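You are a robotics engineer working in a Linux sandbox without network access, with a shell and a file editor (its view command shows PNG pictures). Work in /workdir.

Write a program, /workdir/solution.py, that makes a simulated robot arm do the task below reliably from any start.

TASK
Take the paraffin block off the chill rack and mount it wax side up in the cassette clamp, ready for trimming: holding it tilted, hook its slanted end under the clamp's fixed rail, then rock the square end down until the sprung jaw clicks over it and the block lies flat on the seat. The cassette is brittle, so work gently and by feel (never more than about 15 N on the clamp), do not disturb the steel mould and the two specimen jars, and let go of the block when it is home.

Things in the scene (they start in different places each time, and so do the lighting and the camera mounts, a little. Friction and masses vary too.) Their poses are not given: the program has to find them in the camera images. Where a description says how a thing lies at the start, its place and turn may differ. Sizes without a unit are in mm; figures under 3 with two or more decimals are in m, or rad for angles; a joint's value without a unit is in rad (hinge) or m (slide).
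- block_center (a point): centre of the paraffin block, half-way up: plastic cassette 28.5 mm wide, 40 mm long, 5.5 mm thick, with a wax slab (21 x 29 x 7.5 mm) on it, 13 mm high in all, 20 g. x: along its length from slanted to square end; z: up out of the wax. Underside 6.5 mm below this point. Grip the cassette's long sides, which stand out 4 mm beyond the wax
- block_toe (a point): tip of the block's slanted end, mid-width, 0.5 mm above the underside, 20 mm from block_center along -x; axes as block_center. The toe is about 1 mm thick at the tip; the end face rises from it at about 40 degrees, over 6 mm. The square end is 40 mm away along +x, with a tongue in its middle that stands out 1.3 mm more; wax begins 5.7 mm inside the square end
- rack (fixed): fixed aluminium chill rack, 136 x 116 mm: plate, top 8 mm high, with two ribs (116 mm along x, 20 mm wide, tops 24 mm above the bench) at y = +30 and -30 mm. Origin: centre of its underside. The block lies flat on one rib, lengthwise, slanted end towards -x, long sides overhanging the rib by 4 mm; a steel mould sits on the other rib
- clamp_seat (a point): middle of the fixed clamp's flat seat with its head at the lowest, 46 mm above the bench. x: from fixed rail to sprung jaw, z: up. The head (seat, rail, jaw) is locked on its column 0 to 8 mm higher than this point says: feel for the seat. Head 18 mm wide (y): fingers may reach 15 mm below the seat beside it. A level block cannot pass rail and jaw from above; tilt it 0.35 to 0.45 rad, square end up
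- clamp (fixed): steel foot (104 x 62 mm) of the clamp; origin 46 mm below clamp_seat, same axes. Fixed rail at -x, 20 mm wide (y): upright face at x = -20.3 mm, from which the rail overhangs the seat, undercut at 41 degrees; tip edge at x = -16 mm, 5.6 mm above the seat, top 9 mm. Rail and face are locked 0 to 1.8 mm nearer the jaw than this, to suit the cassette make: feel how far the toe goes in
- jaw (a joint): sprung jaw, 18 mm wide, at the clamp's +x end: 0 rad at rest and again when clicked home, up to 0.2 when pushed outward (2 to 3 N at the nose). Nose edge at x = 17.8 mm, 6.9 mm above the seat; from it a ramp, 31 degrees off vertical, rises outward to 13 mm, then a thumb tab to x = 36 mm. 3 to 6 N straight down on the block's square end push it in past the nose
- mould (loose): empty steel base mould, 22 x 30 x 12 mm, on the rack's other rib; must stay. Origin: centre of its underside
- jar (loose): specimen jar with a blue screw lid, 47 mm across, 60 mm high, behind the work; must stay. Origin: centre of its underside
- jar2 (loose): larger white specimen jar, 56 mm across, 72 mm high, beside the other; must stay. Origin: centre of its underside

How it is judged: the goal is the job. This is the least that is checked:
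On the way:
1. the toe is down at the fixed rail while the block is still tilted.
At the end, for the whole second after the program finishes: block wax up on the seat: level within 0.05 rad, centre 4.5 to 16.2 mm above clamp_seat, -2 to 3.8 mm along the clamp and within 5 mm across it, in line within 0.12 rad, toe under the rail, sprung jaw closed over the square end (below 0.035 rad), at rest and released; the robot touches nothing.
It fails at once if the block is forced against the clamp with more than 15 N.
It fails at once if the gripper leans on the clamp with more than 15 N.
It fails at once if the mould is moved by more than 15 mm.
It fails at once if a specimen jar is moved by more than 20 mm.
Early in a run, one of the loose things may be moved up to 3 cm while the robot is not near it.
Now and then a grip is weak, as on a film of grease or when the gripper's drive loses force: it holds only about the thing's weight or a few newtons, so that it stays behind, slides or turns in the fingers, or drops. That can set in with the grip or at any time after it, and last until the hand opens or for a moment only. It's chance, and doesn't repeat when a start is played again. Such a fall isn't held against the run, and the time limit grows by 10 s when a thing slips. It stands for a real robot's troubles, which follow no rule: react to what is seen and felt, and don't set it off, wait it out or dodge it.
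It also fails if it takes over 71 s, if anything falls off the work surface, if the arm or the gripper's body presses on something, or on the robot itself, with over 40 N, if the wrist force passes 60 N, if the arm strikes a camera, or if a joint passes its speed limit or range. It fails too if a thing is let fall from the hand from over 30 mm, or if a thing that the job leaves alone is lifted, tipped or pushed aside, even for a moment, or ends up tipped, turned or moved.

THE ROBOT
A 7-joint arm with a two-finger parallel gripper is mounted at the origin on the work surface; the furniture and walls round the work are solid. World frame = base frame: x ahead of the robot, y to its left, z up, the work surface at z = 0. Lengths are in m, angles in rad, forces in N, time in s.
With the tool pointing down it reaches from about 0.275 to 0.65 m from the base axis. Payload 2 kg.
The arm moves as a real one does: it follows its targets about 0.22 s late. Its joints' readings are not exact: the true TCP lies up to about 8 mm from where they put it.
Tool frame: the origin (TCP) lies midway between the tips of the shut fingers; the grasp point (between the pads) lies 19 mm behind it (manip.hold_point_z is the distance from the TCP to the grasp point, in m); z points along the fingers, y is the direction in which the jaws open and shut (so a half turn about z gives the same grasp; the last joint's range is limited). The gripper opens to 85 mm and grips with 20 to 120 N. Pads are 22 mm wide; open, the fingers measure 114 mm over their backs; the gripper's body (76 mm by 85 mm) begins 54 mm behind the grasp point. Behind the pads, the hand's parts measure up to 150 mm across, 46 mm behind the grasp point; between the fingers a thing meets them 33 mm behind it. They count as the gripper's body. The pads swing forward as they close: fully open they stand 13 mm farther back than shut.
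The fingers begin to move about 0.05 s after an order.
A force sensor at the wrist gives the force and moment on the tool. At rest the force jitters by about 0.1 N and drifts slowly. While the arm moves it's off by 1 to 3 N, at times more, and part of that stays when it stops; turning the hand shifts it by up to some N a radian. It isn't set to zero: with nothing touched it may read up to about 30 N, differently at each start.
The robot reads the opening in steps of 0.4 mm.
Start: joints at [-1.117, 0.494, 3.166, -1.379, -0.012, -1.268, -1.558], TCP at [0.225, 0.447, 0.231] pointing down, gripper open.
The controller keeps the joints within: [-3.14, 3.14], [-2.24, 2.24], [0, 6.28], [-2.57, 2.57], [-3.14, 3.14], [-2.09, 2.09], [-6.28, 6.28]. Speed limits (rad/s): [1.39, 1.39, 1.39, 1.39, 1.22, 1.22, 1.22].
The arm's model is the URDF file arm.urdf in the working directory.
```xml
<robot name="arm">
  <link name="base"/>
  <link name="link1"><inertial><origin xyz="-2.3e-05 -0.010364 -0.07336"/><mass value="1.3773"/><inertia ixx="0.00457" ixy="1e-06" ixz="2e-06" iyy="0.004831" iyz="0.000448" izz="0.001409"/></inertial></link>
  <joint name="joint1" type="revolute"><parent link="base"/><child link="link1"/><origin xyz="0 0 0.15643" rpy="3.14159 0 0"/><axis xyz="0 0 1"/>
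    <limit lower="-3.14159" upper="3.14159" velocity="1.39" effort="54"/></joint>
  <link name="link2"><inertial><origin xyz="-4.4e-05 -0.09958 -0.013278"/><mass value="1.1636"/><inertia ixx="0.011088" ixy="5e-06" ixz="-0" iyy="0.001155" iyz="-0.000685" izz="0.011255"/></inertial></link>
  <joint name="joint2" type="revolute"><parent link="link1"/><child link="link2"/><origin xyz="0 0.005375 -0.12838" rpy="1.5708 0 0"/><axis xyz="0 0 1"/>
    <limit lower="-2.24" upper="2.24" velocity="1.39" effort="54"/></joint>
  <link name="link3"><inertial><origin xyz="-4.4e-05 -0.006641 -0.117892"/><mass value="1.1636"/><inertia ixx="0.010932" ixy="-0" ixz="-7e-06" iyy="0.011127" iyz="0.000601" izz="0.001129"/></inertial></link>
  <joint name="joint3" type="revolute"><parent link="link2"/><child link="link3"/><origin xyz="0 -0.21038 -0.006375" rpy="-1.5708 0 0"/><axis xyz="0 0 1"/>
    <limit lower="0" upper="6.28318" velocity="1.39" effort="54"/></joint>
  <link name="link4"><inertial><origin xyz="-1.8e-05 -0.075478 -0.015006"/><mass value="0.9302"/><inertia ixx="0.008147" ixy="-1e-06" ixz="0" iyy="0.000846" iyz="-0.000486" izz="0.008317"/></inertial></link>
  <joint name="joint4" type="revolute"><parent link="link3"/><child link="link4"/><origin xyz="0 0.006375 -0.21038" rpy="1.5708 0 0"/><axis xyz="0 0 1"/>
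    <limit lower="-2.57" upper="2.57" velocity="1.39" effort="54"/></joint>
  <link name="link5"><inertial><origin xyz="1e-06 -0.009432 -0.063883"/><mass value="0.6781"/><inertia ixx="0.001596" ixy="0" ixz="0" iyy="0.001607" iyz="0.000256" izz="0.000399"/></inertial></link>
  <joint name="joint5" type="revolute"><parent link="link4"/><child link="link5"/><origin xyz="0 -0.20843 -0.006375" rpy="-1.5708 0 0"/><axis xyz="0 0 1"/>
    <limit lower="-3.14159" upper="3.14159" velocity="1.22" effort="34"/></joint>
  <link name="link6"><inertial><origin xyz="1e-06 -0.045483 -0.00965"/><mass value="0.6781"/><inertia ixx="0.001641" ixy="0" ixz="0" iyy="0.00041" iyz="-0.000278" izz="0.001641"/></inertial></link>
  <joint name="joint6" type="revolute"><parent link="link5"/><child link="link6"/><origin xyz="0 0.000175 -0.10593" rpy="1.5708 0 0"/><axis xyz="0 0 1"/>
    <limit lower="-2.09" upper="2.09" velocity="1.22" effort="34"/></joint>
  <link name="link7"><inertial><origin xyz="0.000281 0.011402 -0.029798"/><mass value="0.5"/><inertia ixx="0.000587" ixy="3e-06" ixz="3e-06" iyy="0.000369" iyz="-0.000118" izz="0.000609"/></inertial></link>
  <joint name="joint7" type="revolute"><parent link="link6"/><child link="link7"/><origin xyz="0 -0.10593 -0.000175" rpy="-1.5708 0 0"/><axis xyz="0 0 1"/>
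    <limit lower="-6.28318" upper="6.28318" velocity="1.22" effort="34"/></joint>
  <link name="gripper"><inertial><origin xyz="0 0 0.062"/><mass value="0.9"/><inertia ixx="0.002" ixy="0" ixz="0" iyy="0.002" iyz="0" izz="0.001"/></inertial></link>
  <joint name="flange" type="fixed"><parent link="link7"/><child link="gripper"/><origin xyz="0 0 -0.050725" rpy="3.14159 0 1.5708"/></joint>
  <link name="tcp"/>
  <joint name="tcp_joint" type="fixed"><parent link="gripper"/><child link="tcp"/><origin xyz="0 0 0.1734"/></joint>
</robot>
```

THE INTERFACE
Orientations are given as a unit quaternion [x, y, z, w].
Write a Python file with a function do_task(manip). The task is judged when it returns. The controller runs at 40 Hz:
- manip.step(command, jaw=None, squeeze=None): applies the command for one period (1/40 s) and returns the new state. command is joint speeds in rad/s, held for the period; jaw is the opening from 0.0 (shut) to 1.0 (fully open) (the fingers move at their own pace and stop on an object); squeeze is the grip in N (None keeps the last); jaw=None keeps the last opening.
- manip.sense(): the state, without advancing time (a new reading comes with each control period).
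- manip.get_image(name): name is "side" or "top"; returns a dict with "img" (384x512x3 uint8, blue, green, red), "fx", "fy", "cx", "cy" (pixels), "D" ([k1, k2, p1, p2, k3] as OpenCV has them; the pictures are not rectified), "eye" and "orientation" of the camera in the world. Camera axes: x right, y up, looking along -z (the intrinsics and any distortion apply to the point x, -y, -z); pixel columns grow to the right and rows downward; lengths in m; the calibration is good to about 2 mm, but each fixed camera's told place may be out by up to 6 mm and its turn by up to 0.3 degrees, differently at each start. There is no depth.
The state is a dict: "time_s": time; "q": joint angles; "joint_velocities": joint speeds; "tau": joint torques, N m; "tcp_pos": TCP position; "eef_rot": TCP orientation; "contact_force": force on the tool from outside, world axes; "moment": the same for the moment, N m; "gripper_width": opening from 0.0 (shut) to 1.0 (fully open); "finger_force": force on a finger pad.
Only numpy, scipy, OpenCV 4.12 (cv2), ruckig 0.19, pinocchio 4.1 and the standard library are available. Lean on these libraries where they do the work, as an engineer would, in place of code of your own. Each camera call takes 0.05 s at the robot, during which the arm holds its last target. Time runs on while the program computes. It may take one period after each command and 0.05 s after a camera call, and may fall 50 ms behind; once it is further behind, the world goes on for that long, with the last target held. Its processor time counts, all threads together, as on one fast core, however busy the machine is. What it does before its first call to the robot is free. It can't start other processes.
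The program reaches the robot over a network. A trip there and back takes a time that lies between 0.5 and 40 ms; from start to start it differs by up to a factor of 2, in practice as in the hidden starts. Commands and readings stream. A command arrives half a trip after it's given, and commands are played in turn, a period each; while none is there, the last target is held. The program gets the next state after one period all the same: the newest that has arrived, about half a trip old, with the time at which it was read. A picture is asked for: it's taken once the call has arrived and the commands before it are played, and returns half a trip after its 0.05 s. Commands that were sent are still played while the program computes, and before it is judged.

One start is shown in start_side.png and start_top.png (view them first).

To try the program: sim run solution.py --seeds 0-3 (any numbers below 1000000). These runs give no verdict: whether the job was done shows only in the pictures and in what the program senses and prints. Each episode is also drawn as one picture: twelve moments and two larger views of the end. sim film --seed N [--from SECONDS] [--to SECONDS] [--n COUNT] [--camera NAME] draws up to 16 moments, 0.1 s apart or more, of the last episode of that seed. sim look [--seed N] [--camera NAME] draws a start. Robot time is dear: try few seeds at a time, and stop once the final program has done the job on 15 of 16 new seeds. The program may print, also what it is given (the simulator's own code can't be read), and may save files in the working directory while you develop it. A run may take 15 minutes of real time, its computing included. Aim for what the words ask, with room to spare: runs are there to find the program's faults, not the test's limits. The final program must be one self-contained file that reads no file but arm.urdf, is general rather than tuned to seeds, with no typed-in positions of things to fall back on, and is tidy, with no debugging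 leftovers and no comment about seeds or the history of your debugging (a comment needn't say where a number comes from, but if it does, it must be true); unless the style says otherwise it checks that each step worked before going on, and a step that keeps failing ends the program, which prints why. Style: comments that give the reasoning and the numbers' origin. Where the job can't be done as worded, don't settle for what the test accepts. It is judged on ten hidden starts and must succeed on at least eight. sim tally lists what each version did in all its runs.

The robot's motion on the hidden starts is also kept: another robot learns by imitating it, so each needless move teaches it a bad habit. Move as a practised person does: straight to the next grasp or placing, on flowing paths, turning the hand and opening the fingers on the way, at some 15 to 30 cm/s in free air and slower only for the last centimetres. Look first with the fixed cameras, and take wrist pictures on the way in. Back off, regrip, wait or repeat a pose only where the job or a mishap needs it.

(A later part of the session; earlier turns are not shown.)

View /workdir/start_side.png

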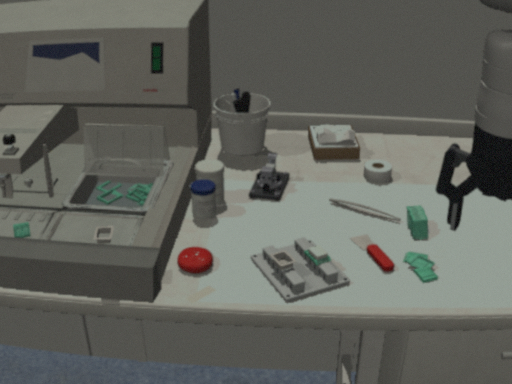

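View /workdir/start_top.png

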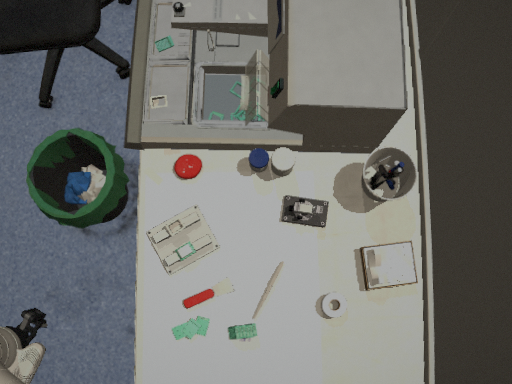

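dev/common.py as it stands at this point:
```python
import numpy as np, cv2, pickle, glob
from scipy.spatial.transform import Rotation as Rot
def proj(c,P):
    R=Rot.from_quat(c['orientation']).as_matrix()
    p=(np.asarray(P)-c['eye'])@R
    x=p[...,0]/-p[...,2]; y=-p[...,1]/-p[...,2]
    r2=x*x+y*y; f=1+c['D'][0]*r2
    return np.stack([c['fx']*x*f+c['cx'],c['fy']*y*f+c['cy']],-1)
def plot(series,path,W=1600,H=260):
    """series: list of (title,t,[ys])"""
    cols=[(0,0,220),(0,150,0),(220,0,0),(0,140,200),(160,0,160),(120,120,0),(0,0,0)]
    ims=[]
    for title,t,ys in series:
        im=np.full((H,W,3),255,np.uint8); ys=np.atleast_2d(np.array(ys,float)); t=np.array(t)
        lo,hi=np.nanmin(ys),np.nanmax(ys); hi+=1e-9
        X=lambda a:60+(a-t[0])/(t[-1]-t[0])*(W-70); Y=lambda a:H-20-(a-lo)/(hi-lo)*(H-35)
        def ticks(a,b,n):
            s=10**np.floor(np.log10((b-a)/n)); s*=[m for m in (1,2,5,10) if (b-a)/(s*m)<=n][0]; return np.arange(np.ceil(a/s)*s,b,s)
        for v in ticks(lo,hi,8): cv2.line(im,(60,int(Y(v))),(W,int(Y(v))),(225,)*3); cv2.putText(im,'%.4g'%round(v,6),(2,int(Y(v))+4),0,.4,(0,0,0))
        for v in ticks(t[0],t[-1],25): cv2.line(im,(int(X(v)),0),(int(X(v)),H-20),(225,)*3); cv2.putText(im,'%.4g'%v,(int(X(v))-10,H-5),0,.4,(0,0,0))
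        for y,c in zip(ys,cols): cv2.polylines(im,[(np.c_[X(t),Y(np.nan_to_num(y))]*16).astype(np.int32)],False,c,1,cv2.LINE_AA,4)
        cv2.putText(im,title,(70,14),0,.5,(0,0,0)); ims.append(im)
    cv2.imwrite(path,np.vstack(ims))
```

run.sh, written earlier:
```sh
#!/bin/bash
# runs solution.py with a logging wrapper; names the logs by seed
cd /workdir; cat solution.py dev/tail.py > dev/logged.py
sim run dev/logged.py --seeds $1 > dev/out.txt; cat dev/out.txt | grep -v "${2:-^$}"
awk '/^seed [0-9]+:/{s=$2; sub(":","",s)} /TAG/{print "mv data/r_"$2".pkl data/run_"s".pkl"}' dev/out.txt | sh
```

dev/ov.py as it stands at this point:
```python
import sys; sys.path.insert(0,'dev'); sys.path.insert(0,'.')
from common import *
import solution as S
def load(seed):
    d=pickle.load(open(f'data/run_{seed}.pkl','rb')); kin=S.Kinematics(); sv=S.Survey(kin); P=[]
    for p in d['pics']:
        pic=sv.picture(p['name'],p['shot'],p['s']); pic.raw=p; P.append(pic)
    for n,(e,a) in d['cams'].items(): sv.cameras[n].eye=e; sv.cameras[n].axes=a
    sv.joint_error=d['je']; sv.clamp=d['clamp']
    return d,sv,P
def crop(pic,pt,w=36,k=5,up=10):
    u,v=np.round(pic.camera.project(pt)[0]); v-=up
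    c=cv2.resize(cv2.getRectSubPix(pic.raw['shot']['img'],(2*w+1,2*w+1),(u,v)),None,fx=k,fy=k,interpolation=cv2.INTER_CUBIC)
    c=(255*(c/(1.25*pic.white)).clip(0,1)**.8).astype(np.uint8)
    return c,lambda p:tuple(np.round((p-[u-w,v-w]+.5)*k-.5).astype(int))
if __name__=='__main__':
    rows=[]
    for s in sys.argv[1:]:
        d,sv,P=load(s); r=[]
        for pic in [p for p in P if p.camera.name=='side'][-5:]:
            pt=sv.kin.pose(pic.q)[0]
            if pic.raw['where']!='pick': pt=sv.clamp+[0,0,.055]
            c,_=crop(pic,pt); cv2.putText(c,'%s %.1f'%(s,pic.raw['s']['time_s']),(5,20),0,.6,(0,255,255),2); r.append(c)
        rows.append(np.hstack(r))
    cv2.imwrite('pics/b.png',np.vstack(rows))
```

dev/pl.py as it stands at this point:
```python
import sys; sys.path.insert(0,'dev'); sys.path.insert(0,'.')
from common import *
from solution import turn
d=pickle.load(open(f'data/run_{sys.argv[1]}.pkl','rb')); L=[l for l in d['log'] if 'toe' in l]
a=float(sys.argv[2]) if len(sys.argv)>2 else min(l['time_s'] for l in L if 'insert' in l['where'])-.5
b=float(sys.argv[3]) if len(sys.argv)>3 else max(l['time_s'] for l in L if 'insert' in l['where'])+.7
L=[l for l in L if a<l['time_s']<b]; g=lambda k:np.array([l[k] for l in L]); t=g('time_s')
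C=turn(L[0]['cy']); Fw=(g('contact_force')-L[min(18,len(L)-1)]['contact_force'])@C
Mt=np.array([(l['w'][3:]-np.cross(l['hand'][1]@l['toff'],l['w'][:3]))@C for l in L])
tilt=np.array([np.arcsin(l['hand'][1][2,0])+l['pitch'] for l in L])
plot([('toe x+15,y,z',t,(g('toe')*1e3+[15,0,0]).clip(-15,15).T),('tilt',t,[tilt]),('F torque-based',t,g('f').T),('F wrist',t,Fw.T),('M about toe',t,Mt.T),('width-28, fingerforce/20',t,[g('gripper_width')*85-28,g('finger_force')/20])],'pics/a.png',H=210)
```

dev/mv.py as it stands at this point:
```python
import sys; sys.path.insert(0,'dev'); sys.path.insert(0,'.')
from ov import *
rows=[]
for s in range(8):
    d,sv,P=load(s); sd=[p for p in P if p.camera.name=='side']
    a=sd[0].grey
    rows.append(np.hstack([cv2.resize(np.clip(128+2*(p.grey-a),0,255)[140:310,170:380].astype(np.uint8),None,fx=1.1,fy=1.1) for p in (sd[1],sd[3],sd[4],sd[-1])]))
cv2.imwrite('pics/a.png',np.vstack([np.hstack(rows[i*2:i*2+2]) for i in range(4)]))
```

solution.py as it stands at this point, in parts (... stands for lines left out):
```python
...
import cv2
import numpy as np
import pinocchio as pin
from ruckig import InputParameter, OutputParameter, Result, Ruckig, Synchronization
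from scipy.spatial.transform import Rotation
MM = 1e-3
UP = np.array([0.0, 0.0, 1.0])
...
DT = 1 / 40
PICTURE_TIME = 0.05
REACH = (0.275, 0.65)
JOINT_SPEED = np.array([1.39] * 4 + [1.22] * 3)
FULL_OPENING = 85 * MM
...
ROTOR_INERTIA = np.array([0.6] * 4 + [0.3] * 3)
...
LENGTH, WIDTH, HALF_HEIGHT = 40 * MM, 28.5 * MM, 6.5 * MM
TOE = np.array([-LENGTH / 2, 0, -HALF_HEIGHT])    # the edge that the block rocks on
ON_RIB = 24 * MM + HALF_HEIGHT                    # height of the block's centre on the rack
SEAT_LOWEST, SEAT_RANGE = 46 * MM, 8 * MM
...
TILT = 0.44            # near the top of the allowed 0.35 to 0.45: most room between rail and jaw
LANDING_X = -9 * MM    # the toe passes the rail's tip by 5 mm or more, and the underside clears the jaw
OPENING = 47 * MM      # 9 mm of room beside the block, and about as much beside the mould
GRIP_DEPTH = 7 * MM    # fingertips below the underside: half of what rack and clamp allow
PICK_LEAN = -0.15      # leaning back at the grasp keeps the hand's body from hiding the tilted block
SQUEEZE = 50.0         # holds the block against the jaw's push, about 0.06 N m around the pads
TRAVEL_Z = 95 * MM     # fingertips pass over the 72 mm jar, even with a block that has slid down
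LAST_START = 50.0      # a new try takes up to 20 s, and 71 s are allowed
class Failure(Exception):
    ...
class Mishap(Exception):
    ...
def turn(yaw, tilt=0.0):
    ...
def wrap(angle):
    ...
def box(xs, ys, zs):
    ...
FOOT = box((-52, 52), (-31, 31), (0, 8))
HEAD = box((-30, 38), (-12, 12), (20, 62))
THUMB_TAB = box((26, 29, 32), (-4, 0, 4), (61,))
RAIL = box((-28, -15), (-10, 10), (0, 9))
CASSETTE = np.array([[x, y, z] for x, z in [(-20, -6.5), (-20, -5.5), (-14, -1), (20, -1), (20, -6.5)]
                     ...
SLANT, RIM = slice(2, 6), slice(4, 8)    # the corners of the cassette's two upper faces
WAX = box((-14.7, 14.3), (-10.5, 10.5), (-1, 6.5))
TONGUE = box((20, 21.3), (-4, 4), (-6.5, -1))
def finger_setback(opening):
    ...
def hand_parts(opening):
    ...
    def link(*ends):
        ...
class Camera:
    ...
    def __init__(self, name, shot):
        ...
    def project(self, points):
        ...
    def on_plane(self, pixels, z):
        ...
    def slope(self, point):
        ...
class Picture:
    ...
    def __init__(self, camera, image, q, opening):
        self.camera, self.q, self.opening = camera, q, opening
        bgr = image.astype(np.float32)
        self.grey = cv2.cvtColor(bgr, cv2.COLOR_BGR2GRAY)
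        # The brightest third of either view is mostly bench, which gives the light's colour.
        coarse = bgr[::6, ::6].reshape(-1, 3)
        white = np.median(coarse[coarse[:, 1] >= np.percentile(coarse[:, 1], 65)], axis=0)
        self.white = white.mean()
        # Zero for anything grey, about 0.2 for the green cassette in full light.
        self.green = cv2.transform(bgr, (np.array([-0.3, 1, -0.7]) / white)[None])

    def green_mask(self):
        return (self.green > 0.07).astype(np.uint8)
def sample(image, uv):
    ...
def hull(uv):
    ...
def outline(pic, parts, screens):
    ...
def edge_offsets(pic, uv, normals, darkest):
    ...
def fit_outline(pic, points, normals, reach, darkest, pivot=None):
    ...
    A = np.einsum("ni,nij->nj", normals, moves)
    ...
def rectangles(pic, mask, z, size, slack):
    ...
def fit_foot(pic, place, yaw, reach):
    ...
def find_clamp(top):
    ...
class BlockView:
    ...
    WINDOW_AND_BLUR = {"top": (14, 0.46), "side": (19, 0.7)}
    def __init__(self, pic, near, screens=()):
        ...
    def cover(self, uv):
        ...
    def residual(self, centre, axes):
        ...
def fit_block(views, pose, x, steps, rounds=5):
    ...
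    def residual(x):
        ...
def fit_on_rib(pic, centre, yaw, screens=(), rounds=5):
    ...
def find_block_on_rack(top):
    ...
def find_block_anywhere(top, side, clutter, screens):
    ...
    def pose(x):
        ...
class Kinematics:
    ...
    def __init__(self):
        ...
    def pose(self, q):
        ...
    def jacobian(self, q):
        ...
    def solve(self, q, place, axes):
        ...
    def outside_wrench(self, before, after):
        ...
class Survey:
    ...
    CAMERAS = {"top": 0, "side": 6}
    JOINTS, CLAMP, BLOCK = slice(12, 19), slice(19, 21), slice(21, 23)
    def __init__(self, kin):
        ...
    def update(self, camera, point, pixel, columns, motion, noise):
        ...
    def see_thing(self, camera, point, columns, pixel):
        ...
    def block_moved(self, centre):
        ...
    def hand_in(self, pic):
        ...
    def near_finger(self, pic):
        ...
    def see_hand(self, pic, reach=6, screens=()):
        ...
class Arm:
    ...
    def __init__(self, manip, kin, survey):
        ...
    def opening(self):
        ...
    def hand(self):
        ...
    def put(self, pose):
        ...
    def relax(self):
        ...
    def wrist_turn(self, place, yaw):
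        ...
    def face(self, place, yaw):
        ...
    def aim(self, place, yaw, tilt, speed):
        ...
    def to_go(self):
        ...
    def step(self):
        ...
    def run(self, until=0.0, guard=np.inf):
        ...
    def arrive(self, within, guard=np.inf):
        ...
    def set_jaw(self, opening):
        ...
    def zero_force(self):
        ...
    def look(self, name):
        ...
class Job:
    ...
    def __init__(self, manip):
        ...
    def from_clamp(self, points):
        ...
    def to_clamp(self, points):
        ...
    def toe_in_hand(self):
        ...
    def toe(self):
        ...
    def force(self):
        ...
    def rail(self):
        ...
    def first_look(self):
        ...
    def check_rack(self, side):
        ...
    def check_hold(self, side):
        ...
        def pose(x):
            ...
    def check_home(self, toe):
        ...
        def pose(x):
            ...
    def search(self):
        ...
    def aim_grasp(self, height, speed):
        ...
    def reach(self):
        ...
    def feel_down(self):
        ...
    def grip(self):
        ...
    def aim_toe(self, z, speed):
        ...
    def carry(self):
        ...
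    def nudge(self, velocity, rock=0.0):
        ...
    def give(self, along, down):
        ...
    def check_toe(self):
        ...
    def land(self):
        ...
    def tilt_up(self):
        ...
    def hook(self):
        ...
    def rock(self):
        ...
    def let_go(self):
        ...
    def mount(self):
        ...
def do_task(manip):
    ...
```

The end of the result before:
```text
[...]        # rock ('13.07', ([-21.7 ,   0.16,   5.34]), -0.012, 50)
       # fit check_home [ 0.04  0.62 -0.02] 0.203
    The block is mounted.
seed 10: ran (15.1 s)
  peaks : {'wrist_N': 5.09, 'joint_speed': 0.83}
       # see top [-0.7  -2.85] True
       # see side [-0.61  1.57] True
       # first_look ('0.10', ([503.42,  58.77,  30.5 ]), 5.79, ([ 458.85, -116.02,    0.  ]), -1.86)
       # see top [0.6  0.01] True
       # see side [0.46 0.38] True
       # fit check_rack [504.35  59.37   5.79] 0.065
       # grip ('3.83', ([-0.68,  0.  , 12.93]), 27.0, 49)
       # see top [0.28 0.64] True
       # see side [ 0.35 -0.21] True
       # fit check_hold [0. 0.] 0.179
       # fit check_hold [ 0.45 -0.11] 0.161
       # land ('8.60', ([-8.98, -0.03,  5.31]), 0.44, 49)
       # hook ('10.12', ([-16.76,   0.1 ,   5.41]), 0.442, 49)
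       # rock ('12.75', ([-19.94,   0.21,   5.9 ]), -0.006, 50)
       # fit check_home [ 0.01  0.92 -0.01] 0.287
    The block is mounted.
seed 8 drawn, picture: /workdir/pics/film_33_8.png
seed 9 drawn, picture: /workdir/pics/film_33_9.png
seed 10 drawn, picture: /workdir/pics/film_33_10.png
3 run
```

```bash
cd /workdir; cat > dev/ov.py <<'E'
import sys; sys.path.insert(0,'dev'); sys.path.insert(0,'.')
from common import *
import solution as S
def load(seed):
    d=pickle.load(open(f'data/run_{seed}.pkl','rb')); kin=S.Kinematics(); sv=S.Survey(kin); P=[]
    for p in d['pics']:
        cam=sv.cameras.setdefault(p['name'],S.Camera(p['name'],p['shot']))
        pic=S.Picture(cam,p['shot']['img'],p['before']['q'],p['s']['gripper_width']*.085); pic.raw=p; P.append(pic)
    for n,(e,a) in d['cams'].items(): sv.cameras[n].eye=e; sv.cameras[n].axes=a
    sv.joint_error=d['je']; sv.clamp=d['clamp']
    return d,sv,P
def crop(pic,pt,w=30,k=5,up=5,green=False):
    u,v=np.round(pic.camera.project(pt)[0]); v-=up
    if green: return cv2.cvtColor(cv2.resize((cv2.getRectSubPix(pic.green,(2*w+1,2*w+1),(u,v))*900+80).clip(0,255).astype(np.uint8),None,fx=k,fy=k,interpolation=cv2.INTER_NEAREST),cv2.COLOR_GRAY2BGR),None
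    c=cv2.resize(cv2.getRectSubPix(pic.raw['shot']['img'],(2*w+1,2*w+1),(u,v)),None,fx=k,fy=k,interpolation=cv2.INTER_CUBIC)
    c=(255*(c/(1.25*pic.white)).clip(0,1)**.8).astype(np.uint8)
    return c,lambda p:tuple(np.round((p-[u-w,v-w]+.5)*k-.5).astype(int))
if __name__=='__main__':
    rows=[]
    for s in sys.argv[1:]:
        d,sv,P=load(s); r=[]
        for pic in [p for p in P if p.camera.name=='side'][-3:]:
            pt=sv.kin.pose(pic.q)[0]
            if pic.raw['where']=='reach': pt=pt-[0,0,.03]
            elif pic.raw['where']!='carry': pt=sv.clamp+[0,0,.055]
            c,_=crop(pic,pt); cv2.putText(c,'%s %.1f'%(s,pic.raw['s']['time_s']),(5,20),0,.6,(0,255,255),2); r+=[c,crop(pic,pt,green=True)[0]]
        rows.append(np.hstack(r))
    cv2.imwrite('pics/b.png',np.vstack(rows))
E
python3 dev/ov.py 8 9 10
cat > dev/mo.py <<'E'
import sys; sys.path.insert(0,'dev'); sys.path.insert(0,'.')
from common import *
L=pickle.load(open(f'data/run_{sys.argv[1]}.pkl','rb'))['log']; g=lambda k:np.array([l[k] for l in L]); t=g('time_s'); p=g('tcp_pos')
v=np.gradient(p,t,axis=0)
plot([('speed |v|, vx vy vz',t,[np.linalg.norm(v,axis=1),*v.T]),('z, width',t,[p[:,2]*1e3,g('gripper_width')*85]),('qd',t,g('joint_velocities').T),('F',t,g('f').T),('heel',t,[g('heel')]),('toe x+15,y,z',t,(g('toe')*1e3+[15,0,0]).clip(-15,30).T)],'pics/a.png',H=220)
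E
python3 dev/mo.py 10
```

View /workdir/pics/a.png

View /workdir/pics/b.png

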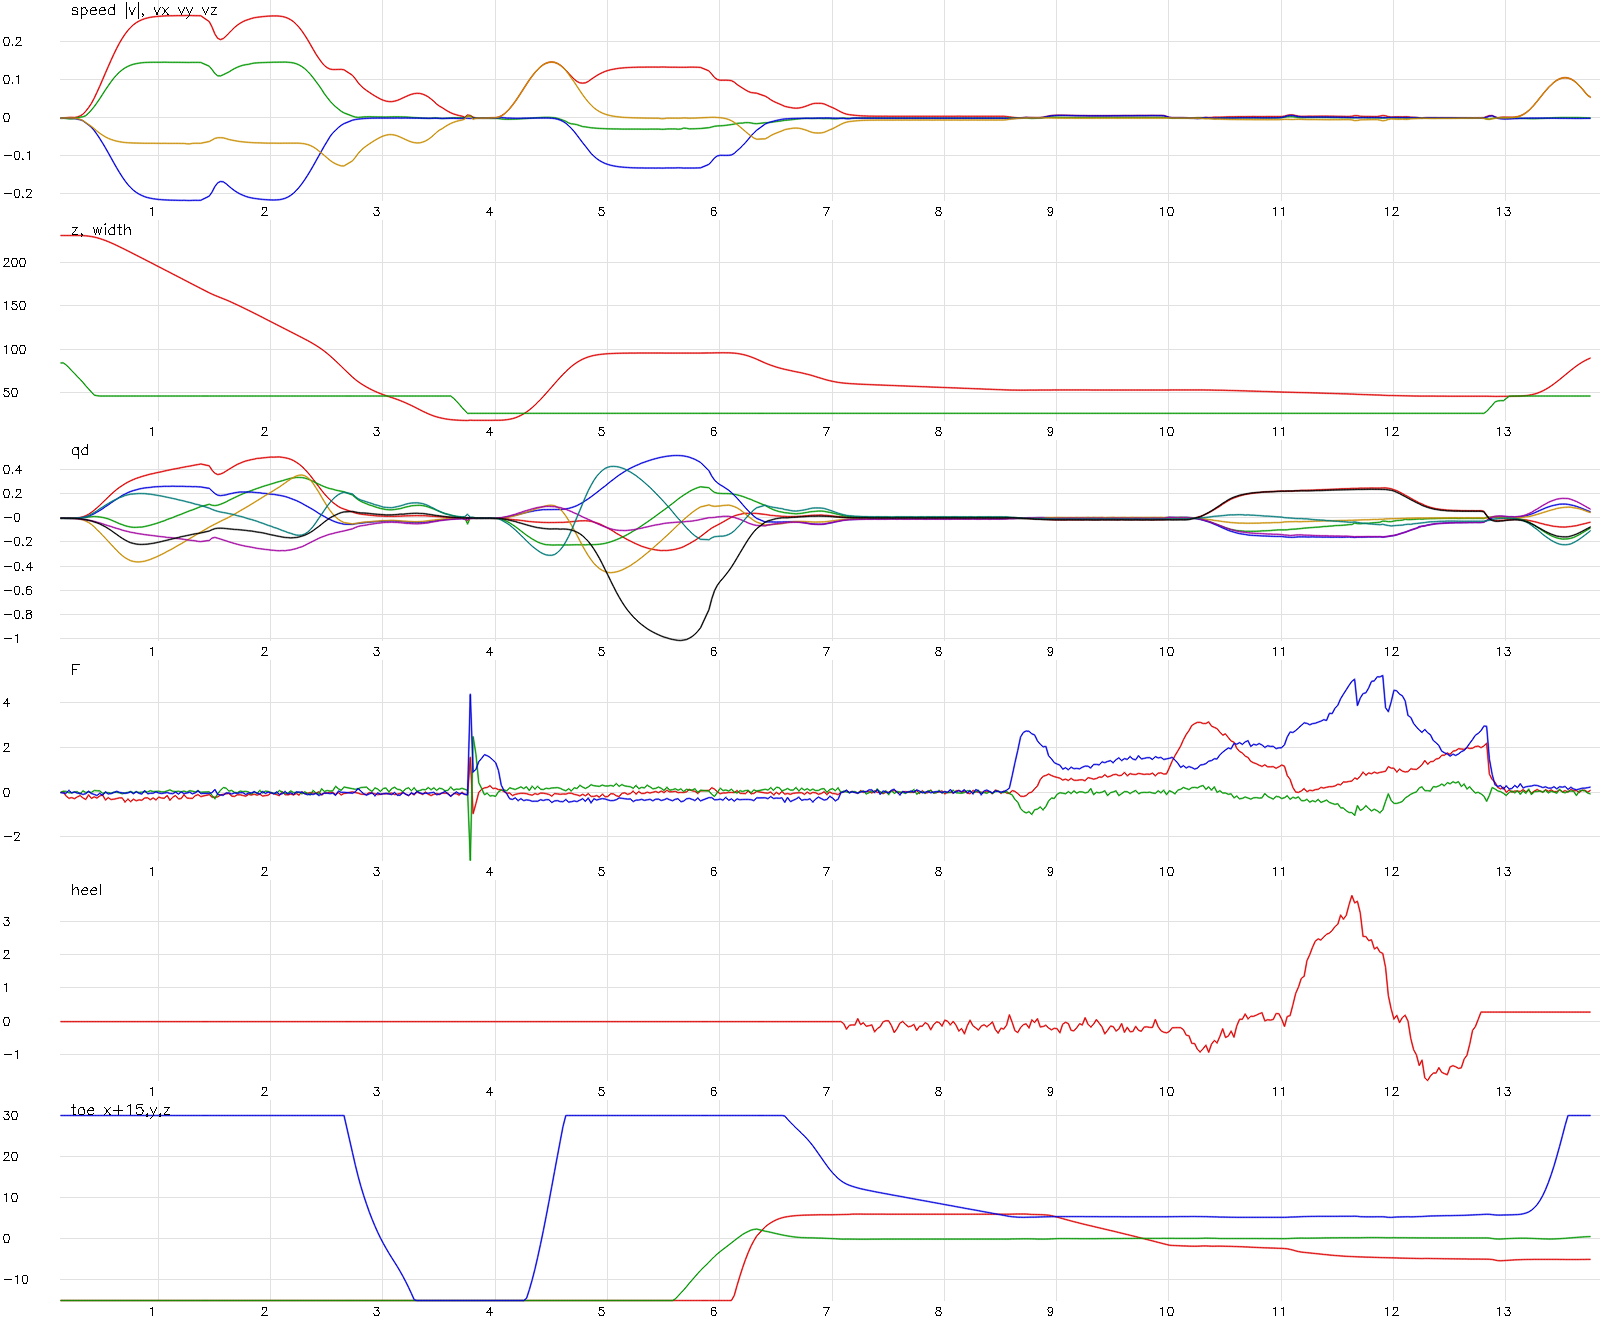

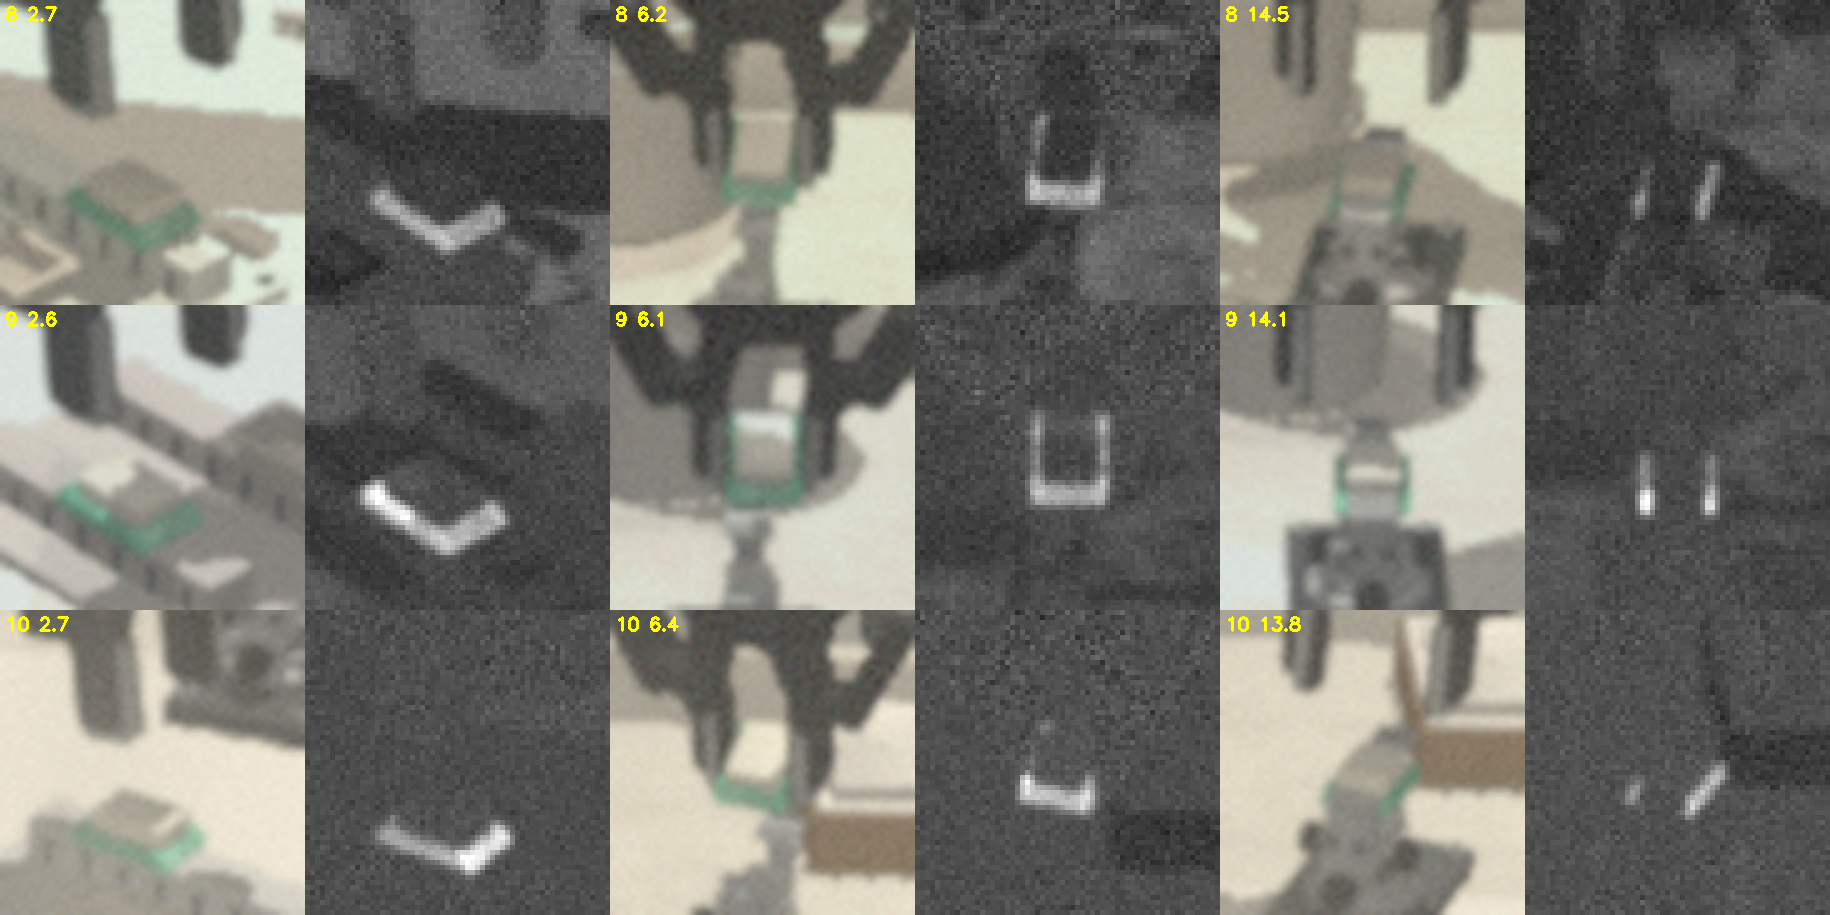

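```bash
cd /workdir; export OMP_NUM_THREADS=1; python3 - <<'E'
s=open('solution.py').read()
s=s.replace("""        self.green = cv2.transform(bgr, (np.array([-0.3, 1, -0.7]) / white)[None])
""","""        green = cv2.transform(bgr, (np.array([-0.3, 1, -0.7]) / white)[None])
        # Coloured lamps tint whole patches, but the cassette's rim is under 7 pixels wide.
        self.green = green - cv2.morphologyEx(cv2.blur(green, (3, 3)), cv2.MORPH_OPEN, np.ones((9, 9)))
""")
open('solution.py','w').write(s)
E
cat > dev/fl.py <<'E'
import sys,time; sys.path.insert(0,'dev'); sys.path.insert(0,'.')
from common import *
import solution as S
np.set_printoptions(suppress=True,linewidth=160,precision=2)
class Fake:
    def __init__(s,d): s.d=d
    def sense(s): return s.d['s']
    def get_image(s,n): return s.d[n][0]
fr=S.fit_on_rib; rec=[]
def f2(*a,**k): r=fr(*a,**k); rec.append(r[2]); return r
S.fit_on_rib=f2
for f in sorted(glob.glob('data/g_*')):
    j=S.Job(Fake(pickle.load(open(f,'rb')))); t=time.perf_counter(); rec.clear(); j.first_look()
    print('%.2f %.2f'%(S.wrap(j.block_yaw),j.clamp_yaw),np.array(rec),'margin %.2f'%abs(np.log(rec[-1]*rec[-2]/rec[-3]/rec[-4])),'%.0f ms'%(1e3*(time.perf_counter()-t)))
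E
python3 dev/fl.py; echo "carry 0 29.5 0.8" > dev/fault.txt; dev/run.sh 8 "# see"; echo "land 0.2 28.3 99" > dev/fault.txt; dev/run.sh 9 "# see"
```

```text
-0.74 -1.46 [0.1  0.1  0.12 0.06 0.08] margin 0.99 193 ms
-0.84 -1.67 [1.   0.58 0.1  0.1  0.12 0.07 0.08] margin 0.69 218 ms
-1.39 -1.94 [0.58 0.08 0.08 0.07 0.05 0.05] margin 0.87 222 ms
-1.69 -1.87 [0.14 0.14 0.11 0.11 0.06] margin 0.71 187 ms
-0.49 -1.48 [0.69 0.08 0.08 0.08 0.05 0.07] margin 0.61 225 ms
-0.53 -1.52 [0.16 0.16 0.19 0.11 0.08] margin 1.30 191 ms
-1.32 -1.53 [0.12 0.12 0.07 0.09 0.05] margin 0.61 179 ms
-1.04 -1.70 [0.09 0.09 0.07 0.07 0.04] margin 0.75 177 ms
-1.44 -1.93 [0.61 0.13 0.13 0.06 0.12 0.04] margin 0.46 192 ms
-0.49 -1.86 [0.09 0.09 0.14 0.08 0.08] margin 0.74 162 ms
-0.89 -1.90 [0.11 0.11 0.09 0.09 0.05] margin 0.64 159 ms
-0.85 -1.81 [0.15 0.14 0.12 0.11 0.09] margin 0.64 185 ms
-0.51 -1.64 [0.12 0.12 0.1  0.07 0.05] margin 1.14 135 ms
-1.56 -1.39 [0.12 0.11 0.05 0.08 0.04] margin 0.62 127 ms
-0.72 -1.42 [0.09 0.09 0.09 0.05 0.05] margin 1.17 120 ms
-1.42 -1.47 [0.67 0.11 0.11 0.08 0.08 0.06] margin 0.58 153 ms
-1.38 -1.23 [0.11 0.11 0.07 0.06 0.05] margin 0.97 147 ms
-0.44 -1.58 [0.12 0.12 0.11 0.09 0.08] margin 0.58 139 ms
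-0.98 -1.30 [0.6  0.6  0.09 0.09 0.09 0.08 0.07] margin 0.52 149 ms
-1.10 -1.35 [0.15 0.15 0.16 0.11 0.1 ] margin 0.78 169 ms
seed 8: ran (21.26 s)
  peaks : {'wrist_N': 4.4, 'joint_speed': 0.47}
       # first_look ('0.10', ([459.8 , 117.77,  30.5 ]), 5.44, ([ 528.92, -123.3 ,    0.  ]), -1.67)
       # fit check_rack [461.88 118.62   5.44] 0.105
       # grip ('3.85', ([-0.66, -0.  , 12.95]), 27.0, 49)
       # FAULT ['carry', '0', '29.5', '0.8'] 3.85
    Mishap: the block slipped out of the fingers.
       # fit check_rack [460.1  118.76   5.4 ] 0.092
       # grip ('9.00', ([-0.68, -0.  , 12.93]), 27.0, 49)
       # fit check_hold [0. 0.] 0.204
       # fit check_hold [ 0.9  -0.08] 0.199
       # land ('14.46', ([-8.97, -0.02,  0.89]), 0.44, 49)
       # hook ('16.18', ([-17.84,   0.19,   0.99]), 0.442, 49)
       # rock ('18.88', ([-20.9 ,   0.44,   1.07]), -0.009, 50)
       # fit check_home [ 0.22 -0.43  0.01] 0.325
    The block is mounted.
seed 8 drawn, picture: /workdir/pics/film_34_8.png
1 run
seed 9: ran (27.63 s, 0.33 s of it while the program computed)
  peaks : {'wrist_N': 4.82, 'joint_speed': 0.63}
       # first_look ('0.10', ([504.57, 164.37,  30.5 ]), 5.55, ([539.91, -83.35,   0.  ]), -1.46)
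       # fit check_rack [505.31 164.17   5.54] 0.076
       # grip ('3.75', ([-0.65, -0.  , 12.93]), 27.0, 49)
       # fit check_hold [0. 0.] 0.150
       # fit check_hold [ 0.01 -0.03] 0.147
       # FAULT ['land', '0.2', '28.3', '99'] 6.95
       # land ('8.60', ([-8.84,  0.08,  3.95]), 0.44, 2)
       # hook ('10.40', ([-18.71,   0.07,   3.29]), 0.442, 2)
    Mishap: the block slides in the fingers.
       # fit find_block_anywhere [540.24 -83.02  62.34   1.66  -0.3   -0.05] 0.108
       # fit find_block_anywhere [537.5  -88.29  59.87   3.24   0.14   0.46] 0.658
       # fit find_block_anywhere [540.33 -83.1   61.53   4.81   0.2    0.05] 0.093
       # fit find_block_anywhere [536.52 -88.31  59.25   6.26  -0.2   -0.62] 0.466
       # search ('15.30', 'clamp', ([540.64, -83.07,  61.53]), ([-1.24,  0.  , 15.53]), -1.46, 0.2)
       # grip ('20.23', ([ 0.21,  0.  , 13.85]), 27.0, 49)
       # tilt_up ('21.58', ([-18.22,  -0.17,   4.79]), 0.401, 49)
       # hook ('21.83', ([-18.11,  -0.07,   4.84]), 0.437, 49)
       # rock ('25.28', ([-20.8 ,   0.22,   5.27]), -0.054, 50)
       # fit check_home [ 0.02  0.1  -0.  ] 0.141
    The block is mounted.
seed 9 drawn, picture: /workdir/pics/film_35_9.png
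1 run
```

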